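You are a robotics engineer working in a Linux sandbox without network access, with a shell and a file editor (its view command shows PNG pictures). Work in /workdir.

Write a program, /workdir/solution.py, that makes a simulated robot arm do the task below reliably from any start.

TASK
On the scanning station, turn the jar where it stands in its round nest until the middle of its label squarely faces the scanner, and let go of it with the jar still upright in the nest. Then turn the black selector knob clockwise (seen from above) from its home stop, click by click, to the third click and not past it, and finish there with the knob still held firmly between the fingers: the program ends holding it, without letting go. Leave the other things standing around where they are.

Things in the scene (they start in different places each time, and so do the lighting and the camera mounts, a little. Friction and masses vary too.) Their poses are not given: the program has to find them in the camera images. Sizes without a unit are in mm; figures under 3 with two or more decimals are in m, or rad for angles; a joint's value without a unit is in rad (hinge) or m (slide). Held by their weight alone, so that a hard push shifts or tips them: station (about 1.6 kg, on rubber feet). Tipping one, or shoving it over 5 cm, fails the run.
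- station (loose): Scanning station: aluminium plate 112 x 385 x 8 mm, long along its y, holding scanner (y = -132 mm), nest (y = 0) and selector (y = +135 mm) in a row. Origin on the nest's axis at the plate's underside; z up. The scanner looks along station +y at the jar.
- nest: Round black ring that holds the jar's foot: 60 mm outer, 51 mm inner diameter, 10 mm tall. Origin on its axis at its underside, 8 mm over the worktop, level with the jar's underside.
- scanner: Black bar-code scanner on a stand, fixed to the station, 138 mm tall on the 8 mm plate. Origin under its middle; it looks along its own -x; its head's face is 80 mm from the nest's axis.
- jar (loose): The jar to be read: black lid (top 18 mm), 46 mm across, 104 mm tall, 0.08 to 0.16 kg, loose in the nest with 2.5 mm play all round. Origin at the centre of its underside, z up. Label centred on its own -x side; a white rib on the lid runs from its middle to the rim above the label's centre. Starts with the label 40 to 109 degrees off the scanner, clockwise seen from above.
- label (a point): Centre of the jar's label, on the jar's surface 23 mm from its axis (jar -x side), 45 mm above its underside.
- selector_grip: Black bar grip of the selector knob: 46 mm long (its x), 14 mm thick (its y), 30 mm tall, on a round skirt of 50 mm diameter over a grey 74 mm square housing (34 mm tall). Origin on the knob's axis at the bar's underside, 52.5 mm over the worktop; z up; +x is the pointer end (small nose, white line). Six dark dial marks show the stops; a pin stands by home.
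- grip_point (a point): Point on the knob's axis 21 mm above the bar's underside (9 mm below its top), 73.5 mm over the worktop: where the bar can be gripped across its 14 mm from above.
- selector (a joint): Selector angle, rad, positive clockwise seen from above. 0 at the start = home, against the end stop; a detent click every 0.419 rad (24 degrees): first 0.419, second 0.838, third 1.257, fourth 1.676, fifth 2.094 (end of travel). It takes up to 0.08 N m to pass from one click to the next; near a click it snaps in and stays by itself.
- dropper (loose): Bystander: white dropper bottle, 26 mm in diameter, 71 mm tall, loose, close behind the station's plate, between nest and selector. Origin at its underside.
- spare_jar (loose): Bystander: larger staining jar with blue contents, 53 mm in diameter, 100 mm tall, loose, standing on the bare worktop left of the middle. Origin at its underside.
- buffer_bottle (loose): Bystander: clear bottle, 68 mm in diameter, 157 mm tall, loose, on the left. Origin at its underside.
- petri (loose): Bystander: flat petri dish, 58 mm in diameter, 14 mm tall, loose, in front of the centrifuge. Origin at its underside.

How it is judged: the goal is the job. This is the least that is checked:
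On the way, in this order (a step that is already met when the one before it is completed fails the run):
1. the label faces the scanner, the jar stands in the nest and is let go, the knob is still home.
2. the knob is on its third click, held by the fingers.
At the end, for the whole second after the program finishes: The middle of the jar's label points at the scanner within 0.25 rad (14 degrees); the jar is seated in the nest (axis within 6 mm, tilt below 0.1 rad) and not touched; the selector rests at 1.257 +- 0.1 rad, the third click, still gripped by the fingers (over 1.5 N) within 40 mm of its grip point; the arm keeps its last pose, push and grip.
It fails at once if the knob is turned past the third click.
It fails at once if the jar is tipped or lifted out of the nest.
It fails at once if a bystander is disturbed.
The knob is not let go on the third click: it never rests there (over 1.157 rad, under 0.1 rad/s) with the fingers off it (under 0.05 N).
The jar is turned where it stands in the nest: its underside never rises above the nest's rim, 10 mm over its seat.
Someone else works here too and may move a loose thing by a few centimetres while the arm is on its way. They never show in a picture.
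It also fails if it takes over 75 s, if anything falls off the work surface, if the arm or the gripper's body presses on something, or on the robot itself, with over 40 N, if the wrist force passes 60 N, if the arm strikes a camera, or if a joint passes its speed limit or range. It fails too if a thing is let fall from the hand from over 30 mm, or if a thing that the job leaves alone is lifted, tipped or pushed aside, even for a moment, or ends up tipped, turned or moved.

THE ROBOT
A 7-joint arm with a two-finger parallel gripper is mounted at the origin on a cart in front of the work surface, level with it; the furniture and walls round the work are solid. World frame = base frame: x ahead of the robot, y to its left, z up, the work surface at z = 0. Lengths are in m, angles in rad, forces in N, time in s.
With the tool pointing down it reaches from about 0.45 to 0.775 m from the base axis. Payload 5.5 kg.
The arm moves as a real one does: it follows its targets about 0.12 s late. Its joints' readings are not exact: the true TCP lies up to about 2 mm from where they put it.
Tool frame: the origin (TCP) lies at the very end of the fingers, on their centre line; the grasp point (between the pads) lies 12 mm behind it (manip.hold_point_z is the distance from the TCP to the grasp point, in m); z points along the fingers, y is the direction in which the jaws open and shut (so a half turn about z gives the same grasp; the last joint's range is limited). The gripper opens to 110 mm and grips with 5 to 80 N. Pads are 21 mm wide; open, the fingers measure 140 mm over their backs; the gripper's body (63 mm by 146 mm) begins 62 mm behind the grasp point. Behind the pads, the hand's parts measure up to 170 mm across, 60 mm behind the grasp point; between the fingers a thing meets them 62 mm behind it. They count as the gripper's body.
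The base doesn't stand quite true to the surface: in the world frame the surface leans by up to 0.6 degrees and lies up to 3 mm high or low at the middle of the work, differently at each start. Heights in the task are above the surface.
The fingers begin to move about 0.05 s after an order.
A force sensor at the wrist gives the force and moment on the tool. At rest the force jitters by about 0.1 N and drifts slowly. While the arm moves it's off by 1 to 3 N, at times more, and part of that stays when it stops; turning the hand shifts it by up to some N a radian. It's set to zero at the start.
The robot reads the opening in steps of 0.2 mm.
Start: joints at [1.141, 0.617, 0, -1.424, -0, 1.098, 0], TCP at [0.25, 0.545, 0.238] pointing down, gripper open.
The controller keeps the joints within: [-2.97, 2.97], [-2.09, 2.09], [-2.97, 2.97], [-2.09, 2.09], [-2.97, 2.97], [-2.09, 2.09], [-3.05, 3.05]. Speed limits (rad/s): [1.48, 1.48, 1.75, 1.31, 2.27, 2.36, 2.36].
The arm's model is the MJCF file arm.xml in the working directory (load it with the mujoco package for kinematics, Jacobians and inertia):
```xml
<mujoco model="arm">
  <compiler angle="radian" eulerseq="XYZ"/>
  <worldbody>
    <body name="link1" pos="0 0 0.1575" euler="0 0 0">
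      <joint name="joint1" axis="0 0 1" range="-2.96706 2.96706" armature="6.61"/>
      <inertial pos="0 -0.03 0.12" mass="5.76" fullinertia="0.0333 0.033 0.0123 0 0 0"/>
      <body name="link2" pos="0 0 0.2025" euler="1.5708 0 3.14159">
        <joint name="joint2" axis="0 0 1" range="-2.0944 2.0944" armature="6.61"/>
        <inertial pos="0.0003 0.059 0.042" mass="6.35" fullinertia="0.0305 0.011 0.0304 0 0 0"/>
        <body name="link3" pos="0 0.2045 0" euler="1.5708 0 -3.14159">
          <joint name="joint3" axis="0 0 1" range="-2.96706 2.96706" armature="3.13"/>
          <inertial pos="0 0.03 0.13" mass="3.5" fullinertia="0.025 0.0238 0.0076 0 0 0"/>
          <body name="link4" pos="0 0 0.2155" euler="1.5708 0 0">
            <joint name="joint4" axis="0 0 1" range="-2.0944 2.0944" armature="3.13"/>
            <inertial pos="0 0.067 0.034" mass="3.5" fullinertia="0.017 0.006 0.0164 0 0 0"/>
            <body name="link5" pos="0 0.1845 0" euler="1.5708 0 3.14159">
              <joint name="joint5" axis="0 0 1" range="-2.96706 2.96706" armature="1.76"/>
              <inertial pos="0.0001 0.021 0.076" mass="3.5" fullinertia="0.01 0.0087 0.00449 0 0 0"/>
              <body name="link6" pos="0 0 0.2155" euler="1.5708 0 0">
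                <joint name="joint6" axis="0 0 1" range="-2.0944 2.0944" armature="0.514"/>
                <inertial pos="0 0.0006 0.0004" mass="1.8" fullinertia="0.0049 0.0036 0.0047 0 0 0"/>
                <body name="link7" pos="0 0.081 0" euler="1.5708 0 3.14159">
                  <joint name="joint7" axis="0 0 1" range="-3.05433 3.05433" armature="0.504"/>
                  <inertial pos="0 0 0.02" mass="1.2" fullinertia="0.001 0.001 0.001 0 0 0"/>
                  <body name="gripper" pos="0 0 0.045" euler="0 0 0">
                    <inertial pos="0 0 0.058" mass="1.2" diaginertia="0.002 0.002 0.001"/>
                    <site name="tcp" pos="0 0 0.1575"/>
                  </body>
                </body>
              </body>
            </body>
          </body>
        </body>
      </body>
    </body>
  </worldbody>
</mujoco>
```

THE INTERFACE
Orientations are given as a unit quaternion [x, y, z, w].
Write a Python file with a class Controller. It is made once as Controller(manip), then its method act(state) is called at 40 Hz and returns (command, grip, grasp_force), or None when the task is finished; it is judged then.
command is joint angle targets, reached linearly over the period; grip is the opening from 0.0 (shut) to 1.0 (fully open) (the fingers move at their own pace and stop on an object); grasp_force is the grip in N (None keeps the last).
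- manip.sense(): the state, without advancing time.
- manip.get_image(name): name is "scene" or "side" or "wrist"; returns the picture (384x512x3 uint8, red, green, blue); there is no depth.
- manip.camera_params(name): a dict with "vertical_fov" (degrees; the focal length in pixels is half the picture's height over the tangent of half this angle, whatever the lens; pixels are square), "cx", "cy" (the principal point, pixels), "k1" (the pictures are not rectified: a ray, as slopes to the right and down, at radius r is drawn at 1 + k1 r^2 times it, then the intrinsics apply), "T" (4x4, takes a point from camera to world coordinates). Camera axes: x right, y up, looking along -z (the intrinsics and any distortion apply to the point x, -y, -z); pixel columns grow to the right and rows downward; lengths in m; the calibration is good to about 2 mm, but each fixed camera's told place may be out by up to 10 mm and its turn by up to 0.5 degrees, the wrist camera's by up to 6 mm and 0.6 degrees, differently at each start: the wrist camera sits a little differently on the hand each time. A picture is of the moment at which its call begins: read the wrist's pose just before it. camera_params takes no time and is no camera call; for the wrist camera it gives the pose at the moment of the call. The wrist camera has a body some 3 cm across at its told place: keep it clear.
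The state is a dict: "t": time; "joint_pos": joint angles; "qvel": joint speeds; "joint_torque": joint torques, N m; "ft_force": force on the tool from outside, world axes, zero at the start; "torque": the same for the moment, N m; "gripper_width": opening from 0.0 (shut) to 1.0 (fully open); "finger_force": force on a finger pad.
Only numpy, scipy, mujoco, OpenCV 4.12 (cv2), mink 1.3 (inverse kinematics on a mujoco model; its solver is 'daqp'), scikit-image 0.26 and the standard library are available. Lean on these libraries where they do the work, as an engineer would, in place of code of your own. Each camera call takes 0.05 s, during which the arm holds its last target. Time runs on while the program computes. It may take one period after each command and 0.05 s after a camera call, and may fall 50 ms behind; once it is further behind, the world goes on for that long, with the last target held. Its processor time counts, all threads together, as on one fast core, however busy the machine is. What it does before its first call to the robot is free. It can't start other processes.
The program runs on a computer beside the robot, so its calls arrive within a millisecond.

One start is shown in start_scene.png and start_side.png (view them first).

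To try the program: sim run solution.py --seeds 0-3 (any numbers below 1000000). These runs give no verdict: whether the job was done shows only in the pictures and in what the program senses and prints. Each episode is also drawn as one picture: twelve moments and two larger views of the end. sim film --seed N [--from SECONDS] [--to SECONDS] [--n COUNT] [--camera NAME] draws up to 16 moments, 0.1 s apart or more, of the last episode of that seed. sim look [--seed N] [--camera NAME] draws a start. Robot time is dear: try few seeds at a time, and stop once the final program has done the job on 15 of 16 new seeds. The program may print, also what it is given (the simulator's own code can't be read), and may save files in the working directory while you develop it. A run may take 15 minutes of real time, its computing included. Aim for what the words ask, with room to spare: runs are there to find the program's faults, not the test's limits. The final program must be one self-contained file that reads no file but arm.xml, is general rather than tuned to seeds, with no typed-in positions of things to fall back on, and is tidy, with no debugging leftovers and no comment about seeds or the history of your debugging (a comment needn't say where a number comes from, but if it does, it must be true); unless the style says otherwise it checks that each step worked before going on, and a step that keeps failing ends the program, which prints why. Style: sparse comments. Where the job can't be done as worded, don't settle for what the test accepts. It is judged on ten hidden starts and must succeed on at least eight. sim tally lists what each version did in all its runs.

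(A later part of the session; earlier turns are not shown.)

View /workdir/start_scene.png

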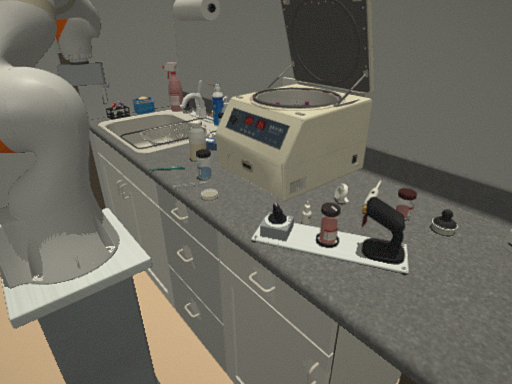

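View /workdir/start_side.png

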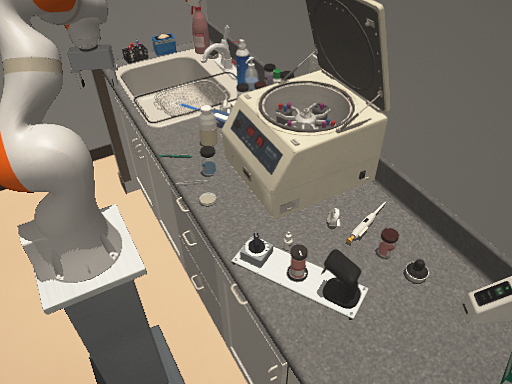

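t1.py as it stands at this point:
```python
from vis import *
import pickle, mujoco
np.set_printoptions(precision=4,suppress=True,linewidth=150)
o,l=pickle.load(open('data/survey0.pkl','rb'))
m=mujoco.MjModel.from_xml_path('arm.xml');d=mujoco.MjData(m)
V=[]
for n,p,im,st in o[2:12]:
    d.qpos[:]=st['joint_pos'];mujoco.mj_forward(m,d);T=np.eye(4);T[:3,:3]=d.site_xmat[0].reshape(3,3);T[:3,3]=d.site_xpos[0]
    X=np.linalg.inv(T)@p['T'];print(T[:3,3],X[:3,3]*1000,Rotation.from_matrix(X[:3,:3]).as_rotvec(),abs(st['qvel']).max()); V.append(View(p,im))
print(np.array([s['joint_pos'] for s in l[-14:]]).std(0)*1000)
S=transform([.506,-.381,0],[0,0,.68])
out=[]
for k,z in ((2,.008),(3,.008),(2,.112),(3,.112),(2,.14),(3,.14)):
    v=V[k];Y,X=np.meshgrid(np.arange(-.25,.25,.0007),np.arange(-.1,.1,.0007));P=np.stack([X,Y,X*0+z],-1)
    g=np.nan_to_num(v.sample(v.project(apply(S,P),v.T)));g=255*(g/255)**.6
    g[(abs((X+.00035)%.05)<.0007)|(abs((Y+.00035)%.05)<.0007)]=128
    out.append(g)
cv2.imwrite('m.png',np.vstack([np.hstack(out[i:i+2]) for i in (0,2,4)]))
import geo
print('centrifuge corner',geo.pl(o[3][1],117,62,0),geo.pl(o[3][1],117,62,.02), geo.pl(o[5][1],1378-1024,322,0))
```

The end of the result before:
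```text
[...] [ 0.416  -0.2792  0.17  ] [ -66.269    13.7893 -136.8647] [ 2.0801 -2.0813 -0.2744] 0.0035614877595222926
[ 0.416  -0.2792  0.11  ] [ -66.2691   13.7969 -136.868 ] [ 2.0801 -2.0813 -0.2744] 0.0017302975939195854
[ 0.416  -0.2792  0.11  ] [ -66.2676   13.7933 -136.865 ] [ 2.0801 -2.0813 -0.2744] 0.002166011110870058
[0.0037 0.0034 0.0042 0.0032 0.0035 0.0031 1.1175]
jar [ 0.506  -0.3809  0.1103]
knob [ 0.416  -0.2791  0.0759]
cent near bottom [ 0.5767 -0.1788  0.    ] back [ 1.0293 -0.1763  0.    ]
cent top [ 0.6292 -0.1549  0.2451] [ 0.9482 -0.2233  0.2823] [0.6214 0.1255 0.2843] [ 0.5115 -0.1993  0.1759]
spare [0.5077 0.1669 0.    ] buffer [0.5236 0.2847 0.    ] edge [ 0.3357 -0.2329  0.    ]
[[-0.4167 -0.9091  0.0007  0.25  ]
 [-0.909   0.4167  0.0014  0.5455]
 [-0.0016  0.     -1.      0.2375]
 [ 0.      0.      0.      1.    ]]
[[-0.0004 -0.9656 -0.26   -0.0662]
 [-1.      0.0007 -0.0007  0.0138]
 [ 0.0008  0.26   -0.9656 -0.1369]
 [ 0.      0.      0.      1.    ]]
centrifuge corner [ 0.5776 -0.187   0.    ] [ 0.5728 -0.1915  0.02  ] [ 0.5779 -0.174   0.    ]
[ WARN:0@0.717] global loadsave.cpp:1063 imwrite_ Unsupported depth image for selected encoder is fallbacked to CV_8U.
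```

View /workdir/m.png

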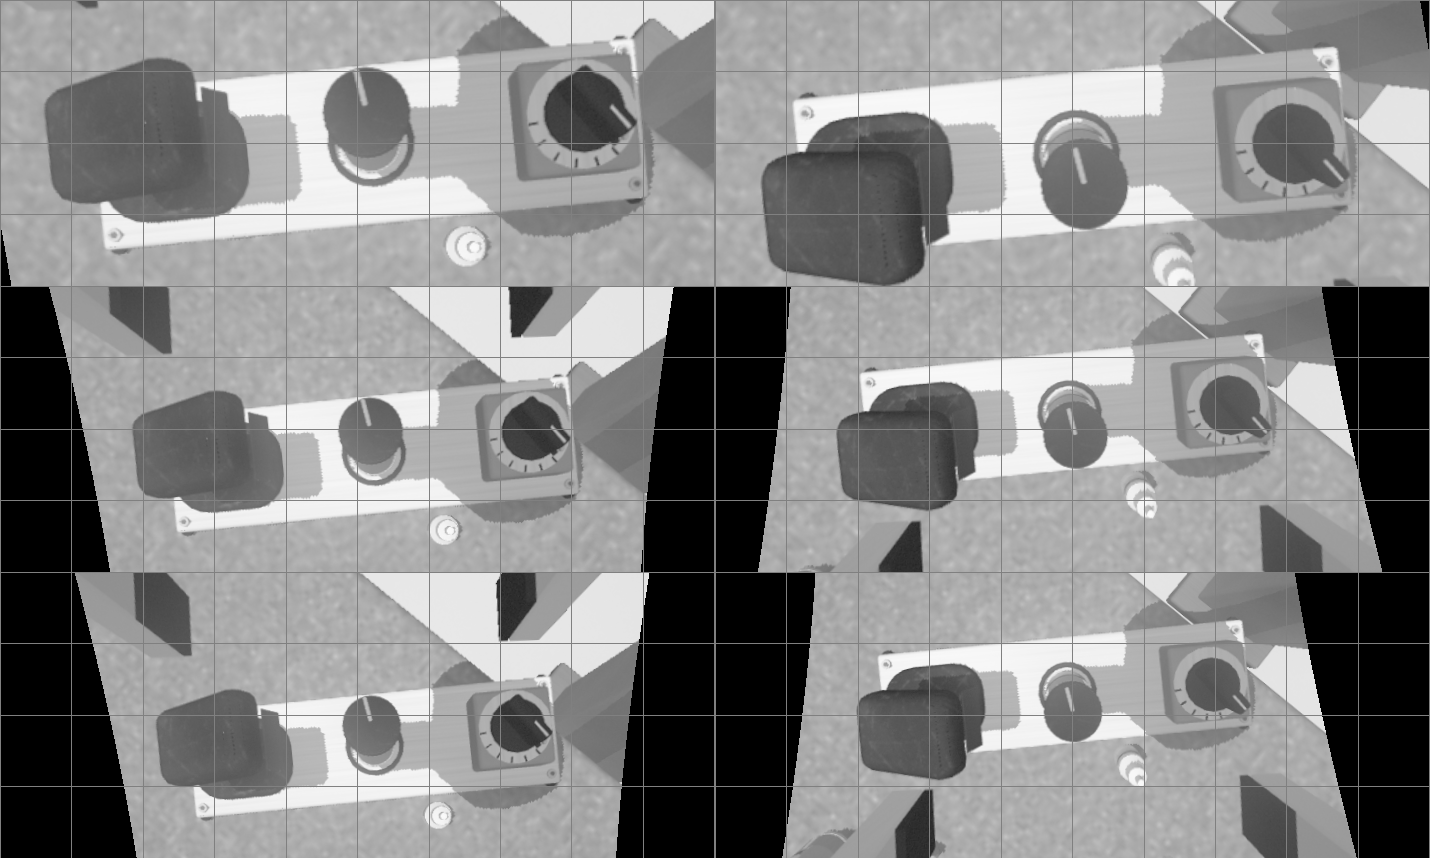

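```bash
cd /workdir; cat > solution.py <<'E'
"""Turn the jar's label to the scanner, then turn the selector to its third click and hold it.

The fixed cameras find the station roughly. Wrist pictures from three sides then give the
station's pose and the wrist camera's mounting together, by fitting the station's edges.
The station is looked at again on each stage of the way down to a grasp.

A "heading" is the world direction from the hand's axis to the wrist camera.
"""
from dataclasses import dataclass, field, replace

import cv2
import mink
import mujoco
import numpy as np
from scipy.ndimage import maximum_filter
from scipy.optimize import least_squares
from scipy.spatial.transform import Rotation

# The station, in its own frame (m, rad).
PLATE_TOP, PLATE_HALF_WIDTH, PLATE_ENDS = 0.008, 0.056, (-0.1995, 0.1855)
NEST_RADIUS, NEST_TOP = 0.030, 0.018
JAR_RADIUS, LID_BOTTOM, LID_TOP = 0.023, 0.094, 0.112
SCANNER_Y, SCANNER_TOP, SCANNER_DIRECTION = -0.132, 0.146, -np.pi / 2
KNOB_Y, DIAL_TOP, SKIRT_RADIUS, SKIRT_TOP = 0.135, 0.043, 0.025, 0.0525
BAR_THICKNESS, BAR_GRIP_Z, BAR_TOP = 0.014, 0.0735, 0.0825
CLICK, STOPS, GOAL_CLICK = 0.419, 6, 3

# The robot.
PERIOD = 0.025
MAX_OPENING = 0.110
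REACH = (0.40, 0.80)
TRANSIT_RADIUS, TRANSIT_Z = 0.48, 0.36
SURVEY_Z, CLEAR_Z = 0.25, 0.17
JAR_FORCE, KNOB_FORCE = 20.0, 30.0
BUMP_FORCE, JAM_FORCE, JAM_TORQUE = 10.0, 15.0, 0.35
YIELD_DEADBAND, YIELD_GAIN = 1.5, 2e-4
LABEL_TOLERANCE, CLICK_TOLERANCE = 0.06, 0.06
ATTEMPTS = 4


class Retry(Exception):
    """A step did not work, and may be tried again."""


class Abort(Exception):
    """The job cannot safely go on."""


def wrap(angle):
    return (angle + np.pi) % (2 * np.pi) - np.pi


def unit(angle):
    return np.stack([np.cos(angle), np.sin(angle), np.zeros_like(angle)], -1)


def azimuth(point):
    return np.arctan2(point[1], point[0])


def transform(shift, rotvec):
    T = np.eye(4)
    T[:3, :3] = Rotation.from_rotvec(rotvec).as_matrix()
    T[:3, 3] = shift
    return T


def apply(T, points):
    return points @ T[:3, :3].T + T[:3, 3]


def lattice(xs, ys, z):
    return np.array([(x, y, z) for x in xs for y in ys], float)


class View:
    """A picture with its camera; for the wrist camera, also the hand's pose and opening."""

    def __init__(self, params, image, hand=None, opening=None):
        self.gray = image.astype(np.float32).mean(2)
        self.pose = np.array(params["T"])
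        self.focal = image.shape[0] / 2 / np.tan(np.radians(params["vertical_fov"]) / 2)
        self.centre = np.array([params["cx"], params["cy"]])
        self.k1 = params["k1"]
        self.hand, self.opening = hand, opening

    def project(self, points, camera):
        local = apply(np.linalg.inv(camera), points)
        slope = local[..., :2] * [1, -1] / np.maximum(-local[..., 2:], 1e-6)
        r2 = np.minimum((slope**2).sum(-1, keepdims=True), 1.5)
        return self.centre + self.focal * slope * (1 + self.k1 * r2)

    def sample(self, pixels):
        """Brightness at an array of pixels, NaN outside the picture."""
        grid = np.clip(pixels, -9, 9999).astype(np.float32).reshape(-1, pixels.shape[-2], 2)
        values = cv2.remap(self.gray, grid, None, cv2.INTER_LINEAR, borderValue=np.nan)
        return values.reshape(pixels.shape[:-1])

    def log_brightness(self, points, camera):
        return np.log(self.sample(self.project(points, camera)) + 8)


@dataclass
class Scene:
    """The station's pose, the jar's offset in its nest, and the wrist camera's mounting error."""

    planar: np.ndarray  # x, y, yaw
    jar: np.ndarray = field(default_factory=lambda: np.zeros(2))
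    surface: np.ndarray = field(default_factory=lambda: np.zeros(3))  # height, two tilts
    mount: np.ndarray = field(default_factory=lambda: np.zeros(6))  # shift, rotation vector

    SPREAD = {"planar": [0.1, 0.1, 1.0], "jar": [0.002] * 2, "surface": [0.004, 0.008, 0.008],
              "mount": [0.004] * 3 + [0.006] * 3}

    @property
    def yaw(self):
        return self.planar[2]

    @property
    def pose(self):
        tilt = transform([*self.planar[:2], self.surface[0]], [*self.surface[1:], 0])
        return tilt @ transform([0, 0, 0], [0, 0, self.yaw])

    def camera(self, view):
        """The wrist camera's corrected pose in the station's frame."""
        return np.linalg.inv(self.pose) @ view.pose @ transform(self.mount[:3], self.mount[3:])

    def jar_axis(self, z):
        return apply(self.pose, np.array([*self.jar, z]))

    def knob_axis(self, z):
        return apply(self.pose, np.array([0, KNOB_Y, z]))


def station_template():
    """Points on and round the station with their brightness: plate 1, worktop 0, black parts -1."""
    along = np.arange(-0.18, 0.171, 0.025)
    parts = [
        (lattice([-0.047, 0.047], along, PLATE_TOP), 1),
        (lattice([-0.025, 0, 0.025], [-0.05, 0.05, 0.075], PLATE_TOP), 1),
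        (lattice([-0.070, 0.070], along, PLATE_TOP), 0),
        (lattice([-0.04, 0, 0.04], [-0.215], PLATE_TOP), 0),
        (lattice([-0.011, 0, 0.011], [-0.011, 0, 0.011], (LID_BOTTOM + LID_TOP) / 2), -1),
        (lattice([-0.013, 0, 0.013], KNOB_Y + np.array([-0.013, 0, 0.013]), SKIRT_TOP), -1),
        (lattice([-0.018, 0.018], SCANNER_Y + np.array([-0.015, 0.005, 0.025]), 0.115), -1),
        (lattice([-0.022, 0.022], SCANNER_Y + np.array([-0.025, 0, 0.025]), NEST_TOP), -1),
    ]
    values = np.concatenate([np.full(len(p), v, float) for p, v in parts])
    values -= values.mean()
    return np.vstack([p for p, _ in parts]), values / np.linalg.norm(values)


def search_station(views, cameras, xs, ys, yaws, slack=1):
    """Best (x, y, yaw) on a grid and its correlation; the views may disagree by `slack` cells."""
    points, values = station_template()
    step = xs[1] - xs[0]
    pad = int(np.linalg.norm(points[:, :2], axis=1).max() / step) + 1
    X, Y = np.meshgrid(xs[0] + step * np.arange(-pad, len(xs) + pad),
                       ys[0] + step * np.arange(-pad, len(ys) + pad), indexing="ij")
    scores = np.zeros((len(yaws), len(xs), len(ys)), np.float32)
    for view, camera in zip(views, cameras):
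        layers = {}
        for z in np.unique(points[:, 2]):
            layer = view.log_brightness(np.stack([X, Y, np.full_like(X, z)], -1), camera)
            layer = np.nan_to_num(layer - np.log(np.median(view.gray) + 8)).astype(np.float32)
            layers[z] = cv2.blur(layer, (2, 2))
        for k, yaw in enumerate(yaws):
            cells = np.rint(apply(transform([0, 0, 0], [0, 0, yaw]), points)[:, :2] / step)
            stack = np.array([layers[z][i:i + len(xs), j:j + len(ys)]
                              for (i, j), z in zip(cells.astype(int) + pad, points[:, 2])])
            spread = np.einsum("pij,pij->ij", stack, stack) - stack.sum(0) ** 2 / len(points)
            match = np.tensordot(values.astype(np.float32), stack, 1) / np.sqrt(np.abs(spread) + 3)
            scores[k] += (maximum_filter(match, slack) + match / 10) / (1.1 * len(views))
    k, i, j = np.unravel_index(scores.argmax(), scores.shape)
    return np.array([xs[i], ys[j], yaws[k]]), scores[k, i, j]


def outline(scene, eye):
    """The edges seen from `eye`: points, directions from dark to bright, and part names."""
    parts = []
    along, across = np.arange(-0.185, 0.176, 0.012), np.arange(-0.042, 0.043, 0.012)
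    for side, end in zip((-1, 1), PLATE_ENDS):
        parts.append((lattice([side * PLATE_HALF_WIDTH], along, PLATE_TOP), [-side, 0, 0], "plate"))
        parts.append((lattice(across, [end], PLATE_TOP), [0, -side, 0], "plate"))
    out = unit(np.linspace(0, 2 * np.pi, 48, endpoint=False))
    for name, centre, radius, bottom, top in (
            ("nest", [0, 0, 0], NEST_RADIUS, PLATE_TOP, NEST_TOP),
            ("lid", [*scene.jar, 0], JAR_RADIUS, LID_BOTTOM, LID_TOP),
            ("skirt", [0, KNOB_Y, 0], SKIRT_RADIUS, DIAL_TOP + 0.002, SKIRT_TOP)):
        rim = centre + radius * out
        rim[:, 2] = np.where(((eye - rim) * out).sum(1) > 0, bottom, top)
        parts.append((rim, out, name))
    return (np.vstack([p for p, _, _ in parts]),
            np.vstack([np.broadcast_to(n, p.shape) for p, n, _ in parts]),
            np.concatenate([[name] * len(p) for p, _, name in parts]))


def hidden(scene, view, points, names):
    """Which points lie behind the jar, the scanner, the selector or the hand."""
    def crossing(targets, eye, z):
        return eye + (targets - eye) * (z - eye[2]) / (targets[:, 2:] - eye[2])

    eye = scene.camera(view)[:3, 3]
    mask = np.zeros(len(points), bool)
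    for centre, radius, heights, exempt in (
            (scene.jar, 0.026, (0.03, 0.05, 0.07, 0.09, LID_TOP), "lid"),
            ((0, SCANNER_Y), 0.052, (0.03, 0.08, 0.11, SCANNER_TOP), "lid"),
            ((0, KNOB_Y), 0.045, (DIAL_TOP,), "skirt")):
        for z in heights:
            near = np.linalg.norm(crossing(points, eye, z)[:, :2] - centre, axis=1) < radius
            mask |= near & (names != exempt) & (points[:, 2] < z)
    to_hand = np.linalg.inv(view.hand) @ scene.pose
    targets, eye = apply(to_hand, points), apply(to_hand, eye)
    for z in np.arange(0, -0.07, -0.012):
        x, y, _ = np.abs(crossing(targets, eye, z)).T
        mask |= (targets[:, 2] > z) & (x < 0.016) & (np.abs(y - view.opening / 2 - 0.009) < 0.014)
    return mask | (crossing(targets, eye, -0.074)[:, 0] > -0.033)


class Edges:
    """The picture's edges found within `reach` pixels of where the scene puts them."""

    def __init__(self, scene, view, reach):
        camera = scene.camera(view)
        points, bright, names = outline(scene, camera[:3, 3])
        pixels = view.project(points, camera)
        tangent = view.project(points + 1e-4 * np.cross([0, 0, 1], bright), camera) - pixels
        normal = tangent[:, ::-1] * [-1, 1] / np.linalg.norm(tangent, axis=1, keepdims=True)
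        offsets = np.arange(-reach - 2.5, reach + 2.6, 0.5)
        profile = view.sample(pixels[:, None] + offsets[:, None] * normal[:, None])
        keep = np.isfinite(profile).all(1) & ~hidden(scene, view, points, names)
        if keep.sum() < 40:
            raise Retry("too little of the station is in the wrist picture")
        profile = profile[keep]
        rise = profile[:, 2:] - profile[:, :-2]
        contrast = rise / (profile[:, 2:] + profile[:, :-2] + 20)
        window = contrast[:, 4:-4].argmax(1)[:, None] + np.arange(1, 9)
        weights = np.maximum(np.take_along_axis(rise, window, 1), 1e-3) ** 2
        shift = (offsets[1:-1][window] * weights).sum(1) / weights.sum(1)
        self.view, self.names, self.normal = view, names[keep], normal[keep]
        self.on_jar = (self.names == "lid")[:, None] * [1, 1, 0]
        self.points = points[keep] - self.on_jar * [*scene.jar, 0]
        self.found = pixels[keep] + shift[:, None] * self.normal
        self.clear = contrast[:, 4:-4].max(1) > 0.04

    def errors(self, scene):
        pixels = self.view.project(self.points + self.on_jar * [*scene.jar, 0], scene.camera(self.view))
        return ((pixels - self.found) * self.normal).sum(1)

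    def agreement(self, scene, part=None):
        good = self.clear & (np.abs(self.errors(scene)) < 1.2)
        good = good if part is None else good[self.names == part]
        return good.sum() / max(len(good), 16)


def adjust(scene, edge_sets, free, scale):
    """Robust least-squares fit of the scene's fields named in `free`."""
    spread = np.concatenate([Scene.SPREAD[name] for name in free])
    splits = np.cumsum([len(Scene.SPREAD[name]) for name in free])[:-1]
    start = np.concatenate([getattr(scene, name) for name in free])
    prior = np.concatenate([getattr(scene, name) * (name == "planar") for name in free])

    def unpack(x):
        return replace(scene, **dict(zip(free, np.split(x, splits))))

    def residuals(x):
        errors = np.concatenate([e.errors(unpack(x))[e.clear] for e in edge_sets]) / scale
        return np.r_[np.sign(errors) * np.sqrt(np.log1p(errors**2)), (x - prior) / spread]

    return unpack(least_squares(residuals, start, x_scale=spread, ftol=1e-3, max_nfev=12).x)


def fit_view(scene, view, free, reaches=(10, 5, 3)):
    for reach in reaches:
        edges = Edges(scene, view, reach)
        scene = adjust(scene, [edges], free, reach / 5)
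    return scene, edges


def reacquire(scene, view):
    """Search a wrist picture for the station within some centimetres of where it was."""
    x, y, yaw = scene.planar
    span = np.arange(-0.07, 0.071, 0.0025)
    planar, _ = search_station([view], [scene.pose @ scene.camera(view)], x + span, y + span,
                               yaw + np.arange(-0.36, 0.361, 0.03))
    return replace(scene, planar=planar)


def calibrate(scene, edge_sets):
    """Fit the station and the camera's mounting to pictures taken from several sides."""
    free = tuple(Scene.SPREAD)
    scene = adjust(scene, edge_sets, free, 6.0)
    for reach in (5, 3):
        edge_sets = [Edges(scene, e.view, reach) for e in edge_sets]
        scene = adjust(scene, edge_sets, free, reach / 5)
    return scene, min(e.agreement(scene) for e in edge_sets)


def line_strength(scene, view, centre, radii, angles, flank, shift=0.0):
    """How much brighter than each of its two flanks a radial line is, for each angle."""
    along, across = unit(angles)[:, None], unit(angles + np.pi / 2)[:, None]
    camera = scene.camera(view)
    middle, left, right = (
        view.log_brightness(centre + radii[:, None] * along + (shift + side) * across, camera)
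        for side in (0, flank, -flank))
    return np.nan_to_num(middle - left), np.nan_to_num(middle - right)


def peak_angle(angles, scores):
    top = scores.argmax()
    offsets = wrap(angles - angles[top])
    weights = np.maximum(scores - 0.7 * scores[top], 0) * (np.abs(offsets) < 0.25)
    return angles[top] + (offsets * weights).sum() / max(weights.sum(), 1e-9)


def white_line(scene, view, centre, radii, flank, what):
    """Direction, in the station's frame, of a white radial line on a black top."""
    angles = np.arange(-np.pi, np.pi, 0.01)
    scores = np.minimum(*line_strength(scene, view, np.array(centre), radii, angles, flank)).mean(1)
    if scores.max() < 0.25:
        raise Retry(f"cannot see {what}")
    return peak_angle(angles, scores)


def label_error(scene, view):
    """The counter-clockwise turn that would bring the label to face the scanner."""
    rib = white_line(scene, view, [*scene.jar, LID_TOP + 0.001], np.linspace(0.008, 0.020, 13),
                     0.0035, "the rib on the jar's lid")
    return wrap(SCANNER_DIRECTION - rib)


def pointer_angle(scene, view):
    return white_line(scene, view, [0, KNOB_Y, BAR_TOP], np.linspace(0.010, 0.021, 12),
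                      0.0025, "the selector's pointer")


def home_angle(scene, view):
    """Direction of the dial's first mark, from a comb of all six marks laid over the picture."""
    angles = np.arange(-np.pi, np.pi, 0.005)
    scores = np.zeros(len(angles))
    for stop in range(STOPS):
        flanks = line_strength(scene, view, np.array([0, KNOB_Y, DIAL_TOP]),
                               np.linspace(0.029, 0.033, 5), angles - stop * CLICK, 0.002)
        scores += np.maximum(-np.maximum(*flanks).mean(1), 0) / STOPS
    if scores.max() < 0.15:
        raise Retry("cannot see the selector's dial marks")
    return peak_angle(angles, scores)
E
cat > t2.py <<'E'
from solution import *
import pickle,glob,time
np.set_printoptions(precision=4,suppress=True,linewidth=170)
o,l=pickle.load(open('data/survey0.pkl','rb'))
m=mujoco.MjModel.from_xml_path('arm.xml');d=mujoco.MjData(m)
def mk(p,im,st):
    d.qpos[:]=st['joint_pos'];mujoco.mj_forward(m,d);T=np.eye(4);T[:3,:3]=d.site_xmat[0].reshape(3,3);T[:3,3]=d.site_xpos[0]
    v=View(p,im,T,st['gripper_width']*.11);v.im=im;return v
def draw(s,e):
    im=cv2.resize(e.view.im[...,::-1],None,fx=1.5,fy=1.5);er=e.errors(s)
    for f,r,c in zip(e.found,er,e.clear): cv2.circle(im,tuple(int(x) for x in ((f+.5)*1.5-.5)*8),12,(0,255,0) if abs(r)<1.2 and c else (0,0,255),-1,cv2.LINE_AA,3)
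    return im
if __name__=='__main__':
  for f in [None]+sorted(glob.glob('fixed/*')):
    vs=[View(x[1],x[2]) for x in o[:2]] if f is None else [View(*x) for x in pickle.load(open(f,'rb'))]
    t=time.process_time();r=search_station(vs,[v.pose for v in vs],np.arange(.2,.8,.007),np.arange(-.8,.8,.007),np.arange(-np.pi,np.pi,.08),3);print(f,r,time.process_time()-t)
    if f is None: s0=Scene(r[0])
  V=[mk(*x[1:]) for x in o[3:12]]
  E=[]
  for v in (V[1],V[4],V[3]):
    t=time.process_time();s=reacquire(s0,v);t1=time.process_time();s1,e=fit_view(s,v,tuple(Scene.SPREAD));E.append(e);print(s.planar,s1,e.agreement(s1),t1-t,time.process_time()-t1)
  t=time.process_time();s,a=calibrate(s1,E);print(s,a,time.process_time()-t)
  I=[]
  for v in V:
    t=time.process_time();s1,e=fit_view(s,v,('planar','jar'));t=time.process_time()-t;I.append(draw(s1,e));er=e.errors(s1)
    print(s1.jar_axis(.1)*1e3,s1.knob_axis(.07)*1e3,round(s1.yaw,4),round(e.agreement(s1),2),{str(k):round(float(np.median(er[e.names==k])),2) for k in np.unique(e.names)},round(t,2),reacquire(s,v).planar)
    for fn in (label_error,pointer_angle,home_angle):
        try: print('   ',fn.__name__,round(fn(s1,v),3),end='')
        except Retry as x: print('   ',x,end='')
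    print()
  cv2.imwrite('m.png',np.vstack([np.hstack(I[3*k:3*k+3]) for k in range(3)]))
E
OMP_NUM_THREADS=1 OPENBLAS_NUM_THREADS=1 python t2.py
```

View /workdir/m.png

```text
None (array([ 0.508 , -0.38  ,  0.7784]), np.float32(0.74218327)) 0.5942563679999999
fixed/00_1123.pkl (array([ 0.494 , -0.429 ,  0.4584]), np.float32(0.69041467)) 0.622745289
fixed/01_1125.pkl (array([ 0.473 , -0.436 ,  0.6184]), np.float32(0.7210494)) 0.5982159829999998
fixed/02_1124.pkl (array([ 0.536 , -0.408 ,  0.4584]), np.float32(0.7439108)) 0.647427585
fixed/03_1128.pkl (array([ 0.522 , -0.38  ,  0.5384]), np.float32(0.71221805)) 0.6284527180000001
fixed/04_1155.pkl (array([ 0.515 , -0.408 ,  0.5384]), np.float32(0.7423055)) 0.6614269370000003
fixed/05_1158.pkl (array([ 0.515 , -0.373 ,  0.4584]), np.float32(0.72226787)) 0.6995352539999997
fixed/06_1161.pkl (array([ 0.494 , -0.373 ,  0.6984]), np.float32(0.7520633)) 0.6419835230000004
fixed/07_1169.pkl (array([ 0.522 , -0.415 ,  0.6984]), np.float32(0.7642901)) 0.5959614770000004
[ 0.498  -0.375   0.7784] Scene(planar=array([ 0.4993, -0.3742,  0.7766]), jar=array([ 0.0004, -0.0009]), surface=array([-0.0016,  0.0058, -0.0002]), mount=array([ 0.    , -0.0004,  0.0016, -0.0025, -0.0023, -0.0006])) 0.8379888268156425 0.05779745400000014 0.04213240699999954
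[ 0.573  -0.45    0.6884] Scene(planar=array([ 0.578 , -0.4481,  0.7747]), jar=array([-0.0094,  0.0057]), surface=array([-0.0018,  0.0072, -0.0152]), mount=array([ 0.    , -0.0005,  0.0017, -0.0024, -0.0088, -0.0024])) 0.4233576642335766 0.05359126700000072 0.05301718599999994
[ 0.5105 -0.3675  0.7784] Scene(planar=array([ 0.5105, -0.3752,  0.7801]), jar=array([-0.0011,  0.001 ]), surface=array([-0.0019,  0.0049,  0.0087]), mount=array([-0.    , -0.0005,  0.0018, -0.0021,  0.0051,  0.0014])) 0.7530864197530864 0.05142145499999984 0.08757756199999989
Scene(planar=array([ 0.5043, -0.3738,  0.7782]), jar=array([-0.0007,  0.0005]), surface=array([-0.0021,  0.0095,  0.0103]), mount=array([ 0.002 ,  0.0026,  0.0028, -0.0003, -0.0044, -0.0008])) 0.7393939393939394 0.10802101899999972
[ 502.2688 -371.5416   97.9892] [ 410.5124 -278.1607   69.8129] 0.7771 0.8 {'lid': -0.66, 'nest': 0.55, 'plate': -0.53, 'skirt': 0.11} 0.03 [ 0.4993 -0.3688  0.7482]
    cannot see the rib on the jar's lid    pointer_angle 0.642    home_angle 0.634
[ 504.5577 -374.811    97.9307] [ 410.2454 -278.0294   69.8128] 0.7765 0.81 {'lid': 0.3, 'nest': 0.01, 'plate': -0.1, 'skirt': 0.34} 0.02 [ 0.5018 -0.3763  0.7782]
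    label_error 1.416    pointer_angle 0.697    home_angle 0.659
[ 504.3388 -374.8387   97.9318] [ 410.1418 -278.0211   69.8131] 0.7794 0.83 {'lid': 0.32, 'nest': 0.25, 'plate': -0.07, 'skirt': 0.41} 0.03 [ 0.5068 -0.3663  0.7782]
    label_error 1.411    pointer_angle 0.679    home_angle 0.254
[ 504.5775 -374.8773   97.9341] [ 410.1856 -278.5084   69.8131] 0.7796 0.74 {'lid': 0.27, 'nest': 0.39, 'plate': 0.08, 'skirt': 0.9} 0.02 [ 0.5043 -0.3663  0.7782]
    label_error 1.418    pointer_angle 0.72    home_angle 0.284
[ 504.4757 -374.8807   97.9366] [ 410.4284 -278.4193   69.813 ] 0.7778 0.89 {'lid': 0.27, 'nest': 0.06, 'plate': -0.02} 0.02 [ 0.5743 -0.4363  0.7782]
    label_error 1.474    cannot see the selector's pointer    home_angle 0.707
[ 503.6907 -374.1517   97.9521] [ 410.4236 -278.4913   69.813 ] 0.7778 0.94 {'lid': 0.28, 'nest': -0.08, 'plate': 0.01} 0.02 [ 0.5743 -0.4438  0.7782]
    label_error 1.427    cannot see the selector's pointer    cannot see the selector's dial marks
[ 506.0759 -376.7082   97.9063] [ 410.839  -278.3571   69.8128] 0.7766 0.82 {'lid': 0.01, 'nest': 1.3, 'plate': -0.37, 'skirt': 0.3} 0.02 [ 0.4993 -0.3688  0.7482]
    cannot see the rib on the jar's lid    pointer_angle 0.669    home_angle 0.648
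[ 505.3802 -375.0058   97.9265] [ 410.644  -278.2605   69.8127] 0.7748 0.7 {'nest': 3.02, 'plate': -0.24, 'skirt': 0.36} 0.02 [ 0.5093 -0.3713  0.8082]
    cannot see the rib on the jar's lid    pointer_angle 0.675    home_angle 0.649
[ 508.8741 -377.242    97.8713] [ 410.6518 -278.4346   69.8128] 0.7758 0.72 {'lid': 0.01, 'nest': 2.12, 'plate': 0.27, 'skirt': 0.35} 0.02 [ 0.5018 -0.3813  0.6582]
    cannot see the rib on the jar's lid    pointer_angle 0.619    home_angle -0.186
```

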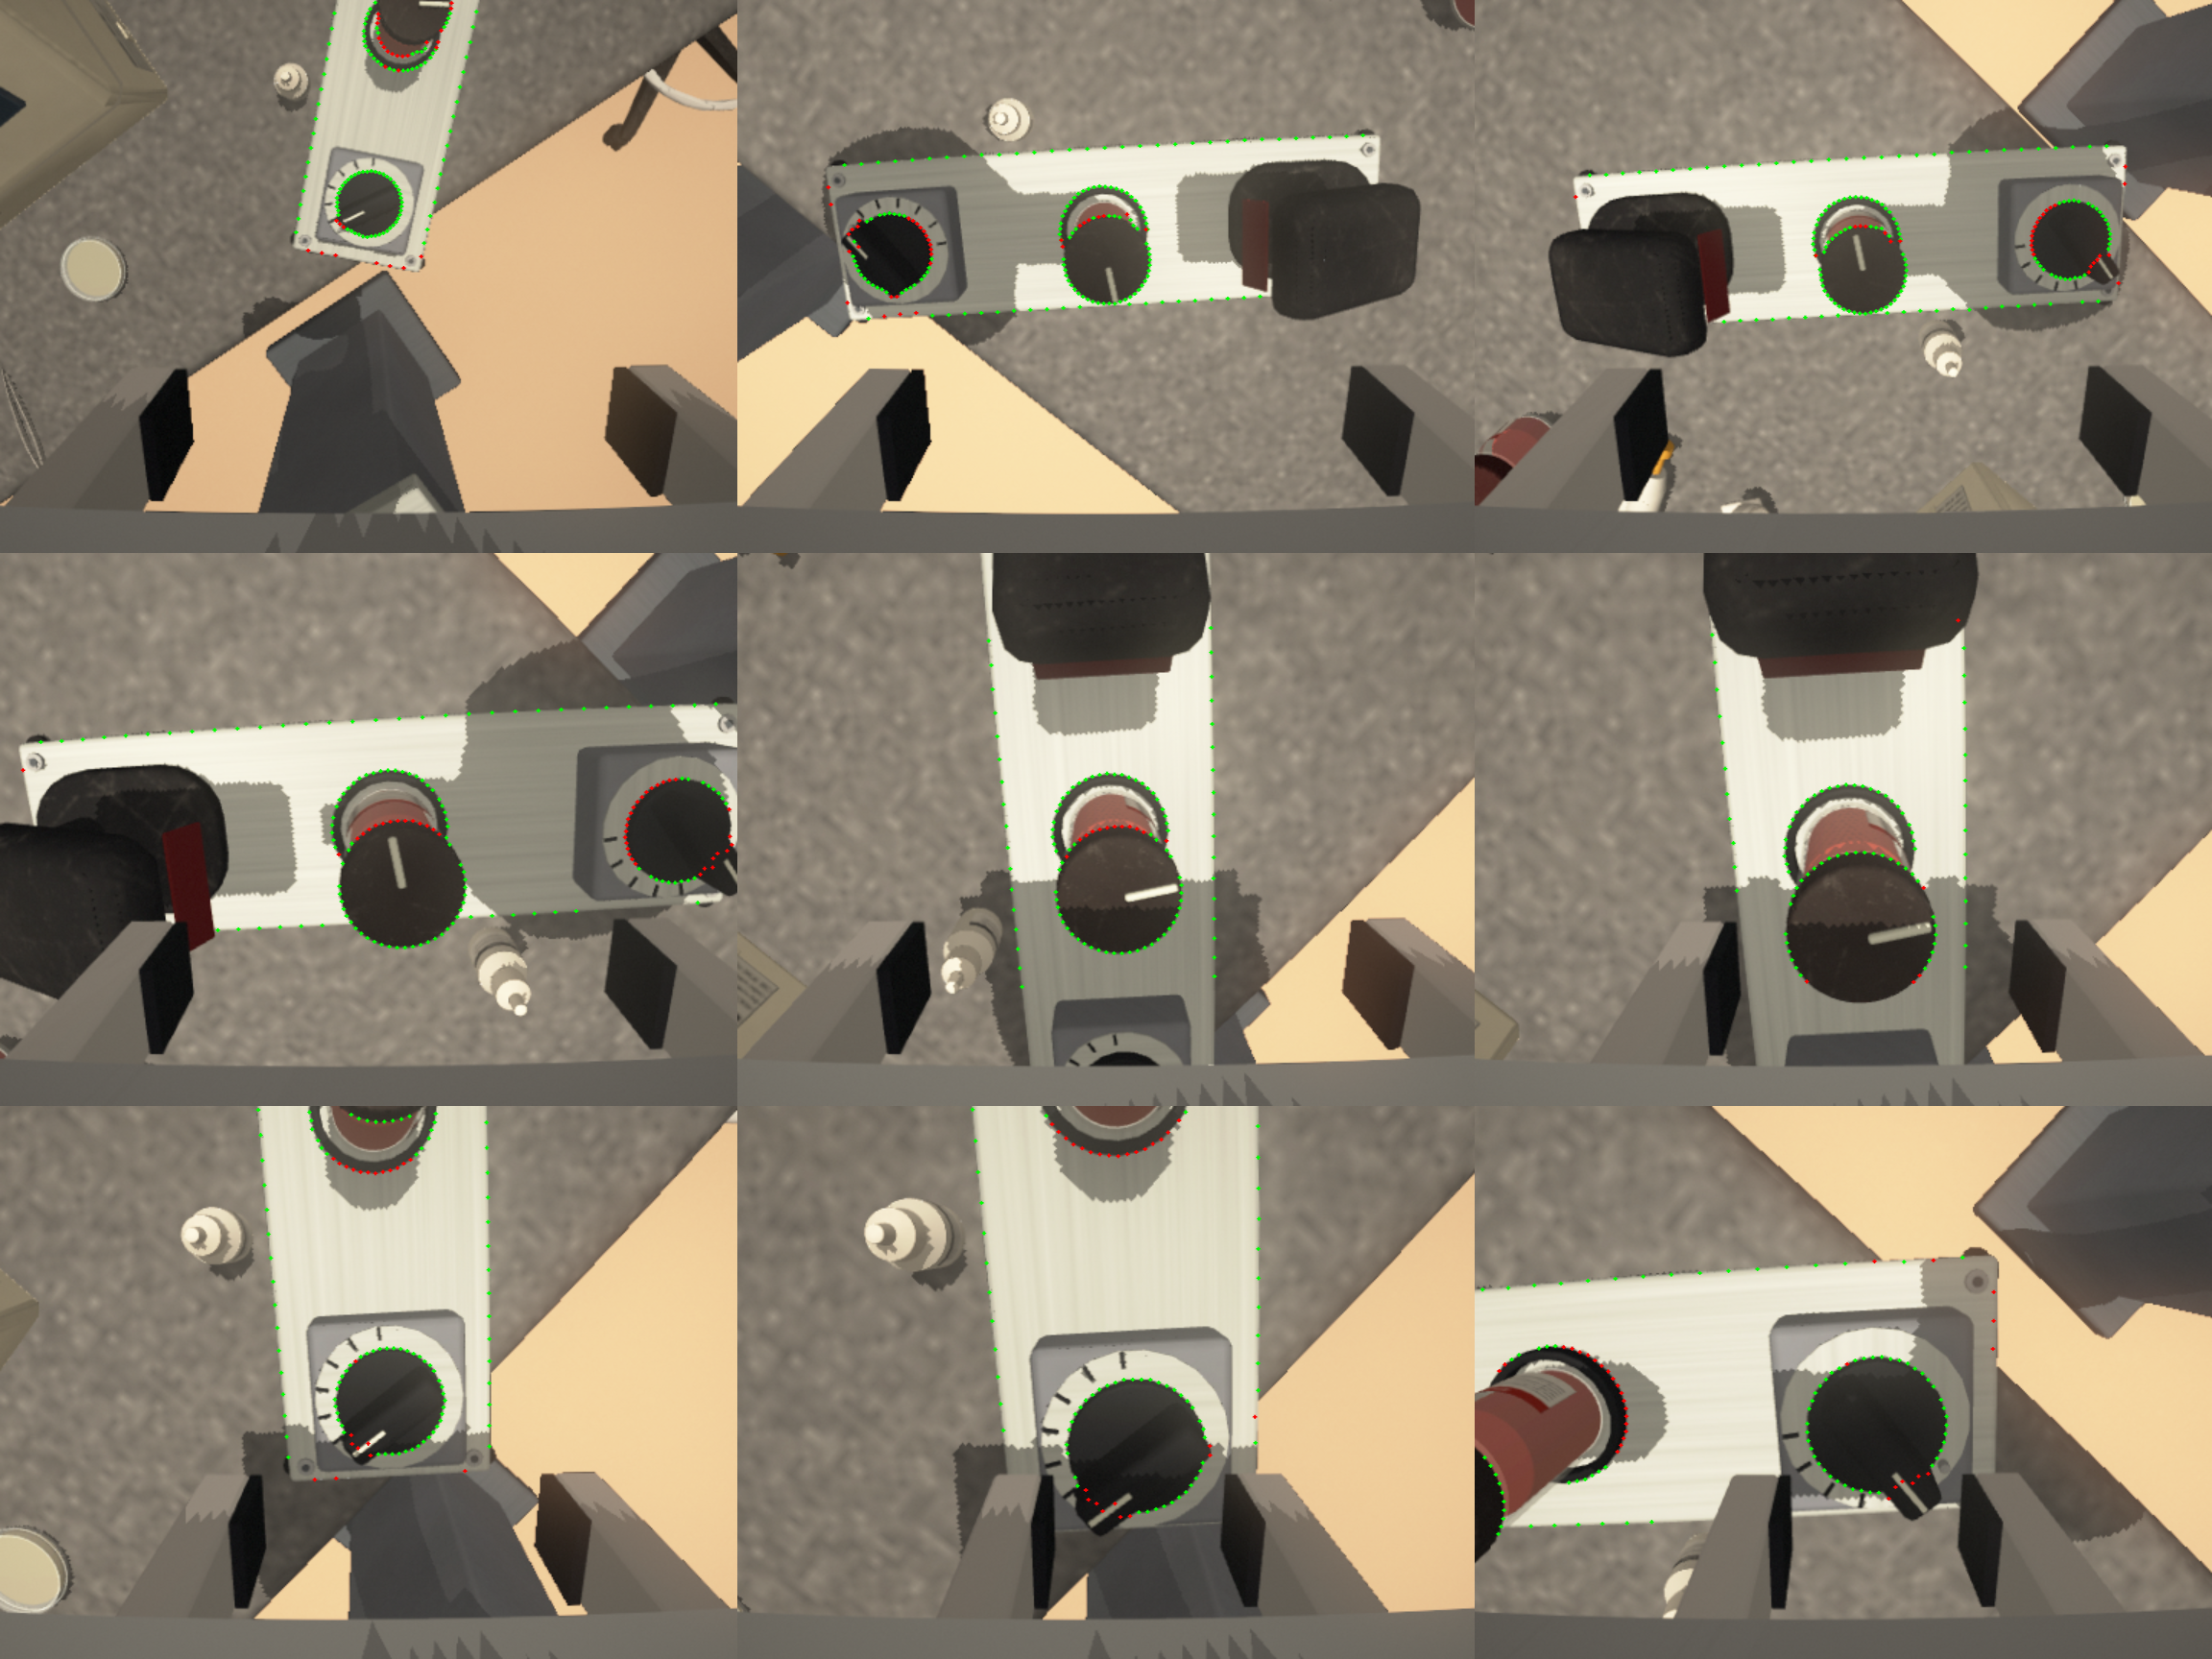

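```bash
cd /workdir; cat > t3.py <<'E'
from t2 import *
import solution as S
V=[mk(*x[1:]) for x in o[3:12]]
s=Scene(planar=np.array([ 0.5043, -0.3738,  0.7782]), jar=np.array([-0.0007,  0.0005]), surface=np.array([-0.0021,  0.0095,  0.0103]), mount=np.array([ 0.002 ,  0.0026,  0.0028, -0.0003, -0.0044, -0.0008]))
E=[Edges(s,v,5) for v in V]
names=['hw','end0','end1','nestR','nestB','nestT','lidR','lidB','lidT','skR','skB','skT','knobY','f','k1','bias']
f0=V[0].focal;k0=V[0].k1
def res(x,E,sel):
    sc=Scene(x[:3],x[3:5],x[5:8],x[8:14]);g=dict(zip(names,x[14:]*sel));out=[]
    for e in E:
        P=e.points.copy();n=e.names;z=P[:,2].copy()
        m_=(n=='plate')&(abs(abs(P[:,0])-.056)<1e-6);P[m_,0]+=np.sign(P[m_,0])*g['hw']
        P[(n=='plate')&~m_&(P[:,1]<0),1]+=g['end0'];P[(n=='plate')&~m_&(P[:,1]>0),1]+=g['end1']
        for nm,k,c,r,mid in (('nest','nest',[0,0],.03,.012),('lid','lid',[0,0],.023,.1),('skirt','sk',[0,.135],.025,.05)):
            m_=n==nm;P[m_,:2]=c+(P[m_,:2]-c)*(1+g[k+'R']/r);P[m_&(z<mid),2]+=g[k+'B'];P[m_&(z>mid),2]+=g[k+'T']
        P[n=='skirt',1]+=g['knobY']
        e.view.focal=f0*(1+g['f']);e.view.k1=k0+g['k1']
        px=e.view.project(P+e.on_jar*[*sc.jar,0],sc.camera(e.view));out.append((((px-e.found)*e.normal).sum(1)+g['bias']*100)[e.clear])
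    return np.concatenate(out)
for fixed in (names,['f','k1','knobY','hw','bias'],['knobY','hw','bias'],['knobY','bias','k1','f'],['knobY']):
    sel=np.array([n not in fixed for n in names])
    x=np.r_[s.planar,s.jar,s.surface,s.mount,np.zeros(len(names))]
    r=least_squares(lambda x:np.r_[res(x,E,sel),x[14:]*10],x,loss='cauchy',f_scale=.4,x_scale=.001)
    print(round(r.cost,1),np.median(abs(r.fun)),r.x[:14]*1e3,{n:round(float(v*1e3),2) for n,v,q in zip(names,r.x[14:],sel) if q})
E
python t3.py
```

```text
114.4 0.3687555683044107 [   504.44     -373.881     776.8839     -1.3089      0.1542  53430.1446      1.9506     10.2652    -42.4338 -13890.5603  51597.1631     -0.3138     -3.2456     -1.9961] {}
56.2 0.21276389441586574 [ 504.8987 -374.3234  777.1997   -1.1074    0.0886 -363.8249   -0.144     5.1324    2.6482   95.256  -346.8979    3.0745   -3.3706   -1.4708] {'end0': 3.7, 'end1': 5.28, 'nestR': -0.18, 'nestB': 5.42, 'nestT': 1.57, 'lidR': -0.32, 'lidB': 6.81, 'lidT': 1.86, 'skR': -0.24, 'skB': 5.98, 'skT': 2.86}
55.8 0.20919772612314444 [  504.9097  -374.3339   777.3608    -1.1003     0.1465 -6350.819      0.2115     5.4444     7.6114  1652.0787 -6128.2522     2.8182    -3.5448    -1.3417] {'end0': 3.94, 'end1': 5.18, 'nestR': -0.15, 'nestB': 5.38, 'nestT': 1.15, 'lidR': -0.29, 'lidB': 6.65, 'lidT': 1.67, 'skR': -0.23, 'skB': 5.83, 'skT': 2.65, 'f': -1.8, 'k1': 6.84}
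48.6 0.17279394329307418 [   504.7806   -374.3102    777.6238     -1.1938      0.2929 -18175.5576      0.9548      8.0548     17.579    4727.0328 -17547.8234      2.7588     -3.5893     -1.0269] {'hw': -0.47, 'end0': 4.44, 'end1': 4.05, 'nestR': -0.21, 'nestB': 3.76, 'nestT': -0.13, 'lidR': -0.33, 'lidB': 5.15, 'lidT': 0.19, 'skR': -0.29, 'skB': 3.97, 'skT': 0.94}
48.4 0.17818493765535565 [   504.787    -374.3157    777.6761     -1.1908      0.3187 -20115.1815      1.1096      8.1781     19.175    5231.3668 -19420.5953      2.7444     -3.6778     -0.9964] {'hw': -0.4, 'end0': 4.46, 'end1': 4.08, 'nestR': -0.25, 'nestB': 3.8, 'nestT': -0.22, 'lidR': -0.36, 'lidB': 5.14, 'lidT': 0.24, 'skR': -0.33, 'skB': 3.98, 'skT': 0.93, 'f': -0.12, 'k1': 3.0, 'bias': 0.7}
```

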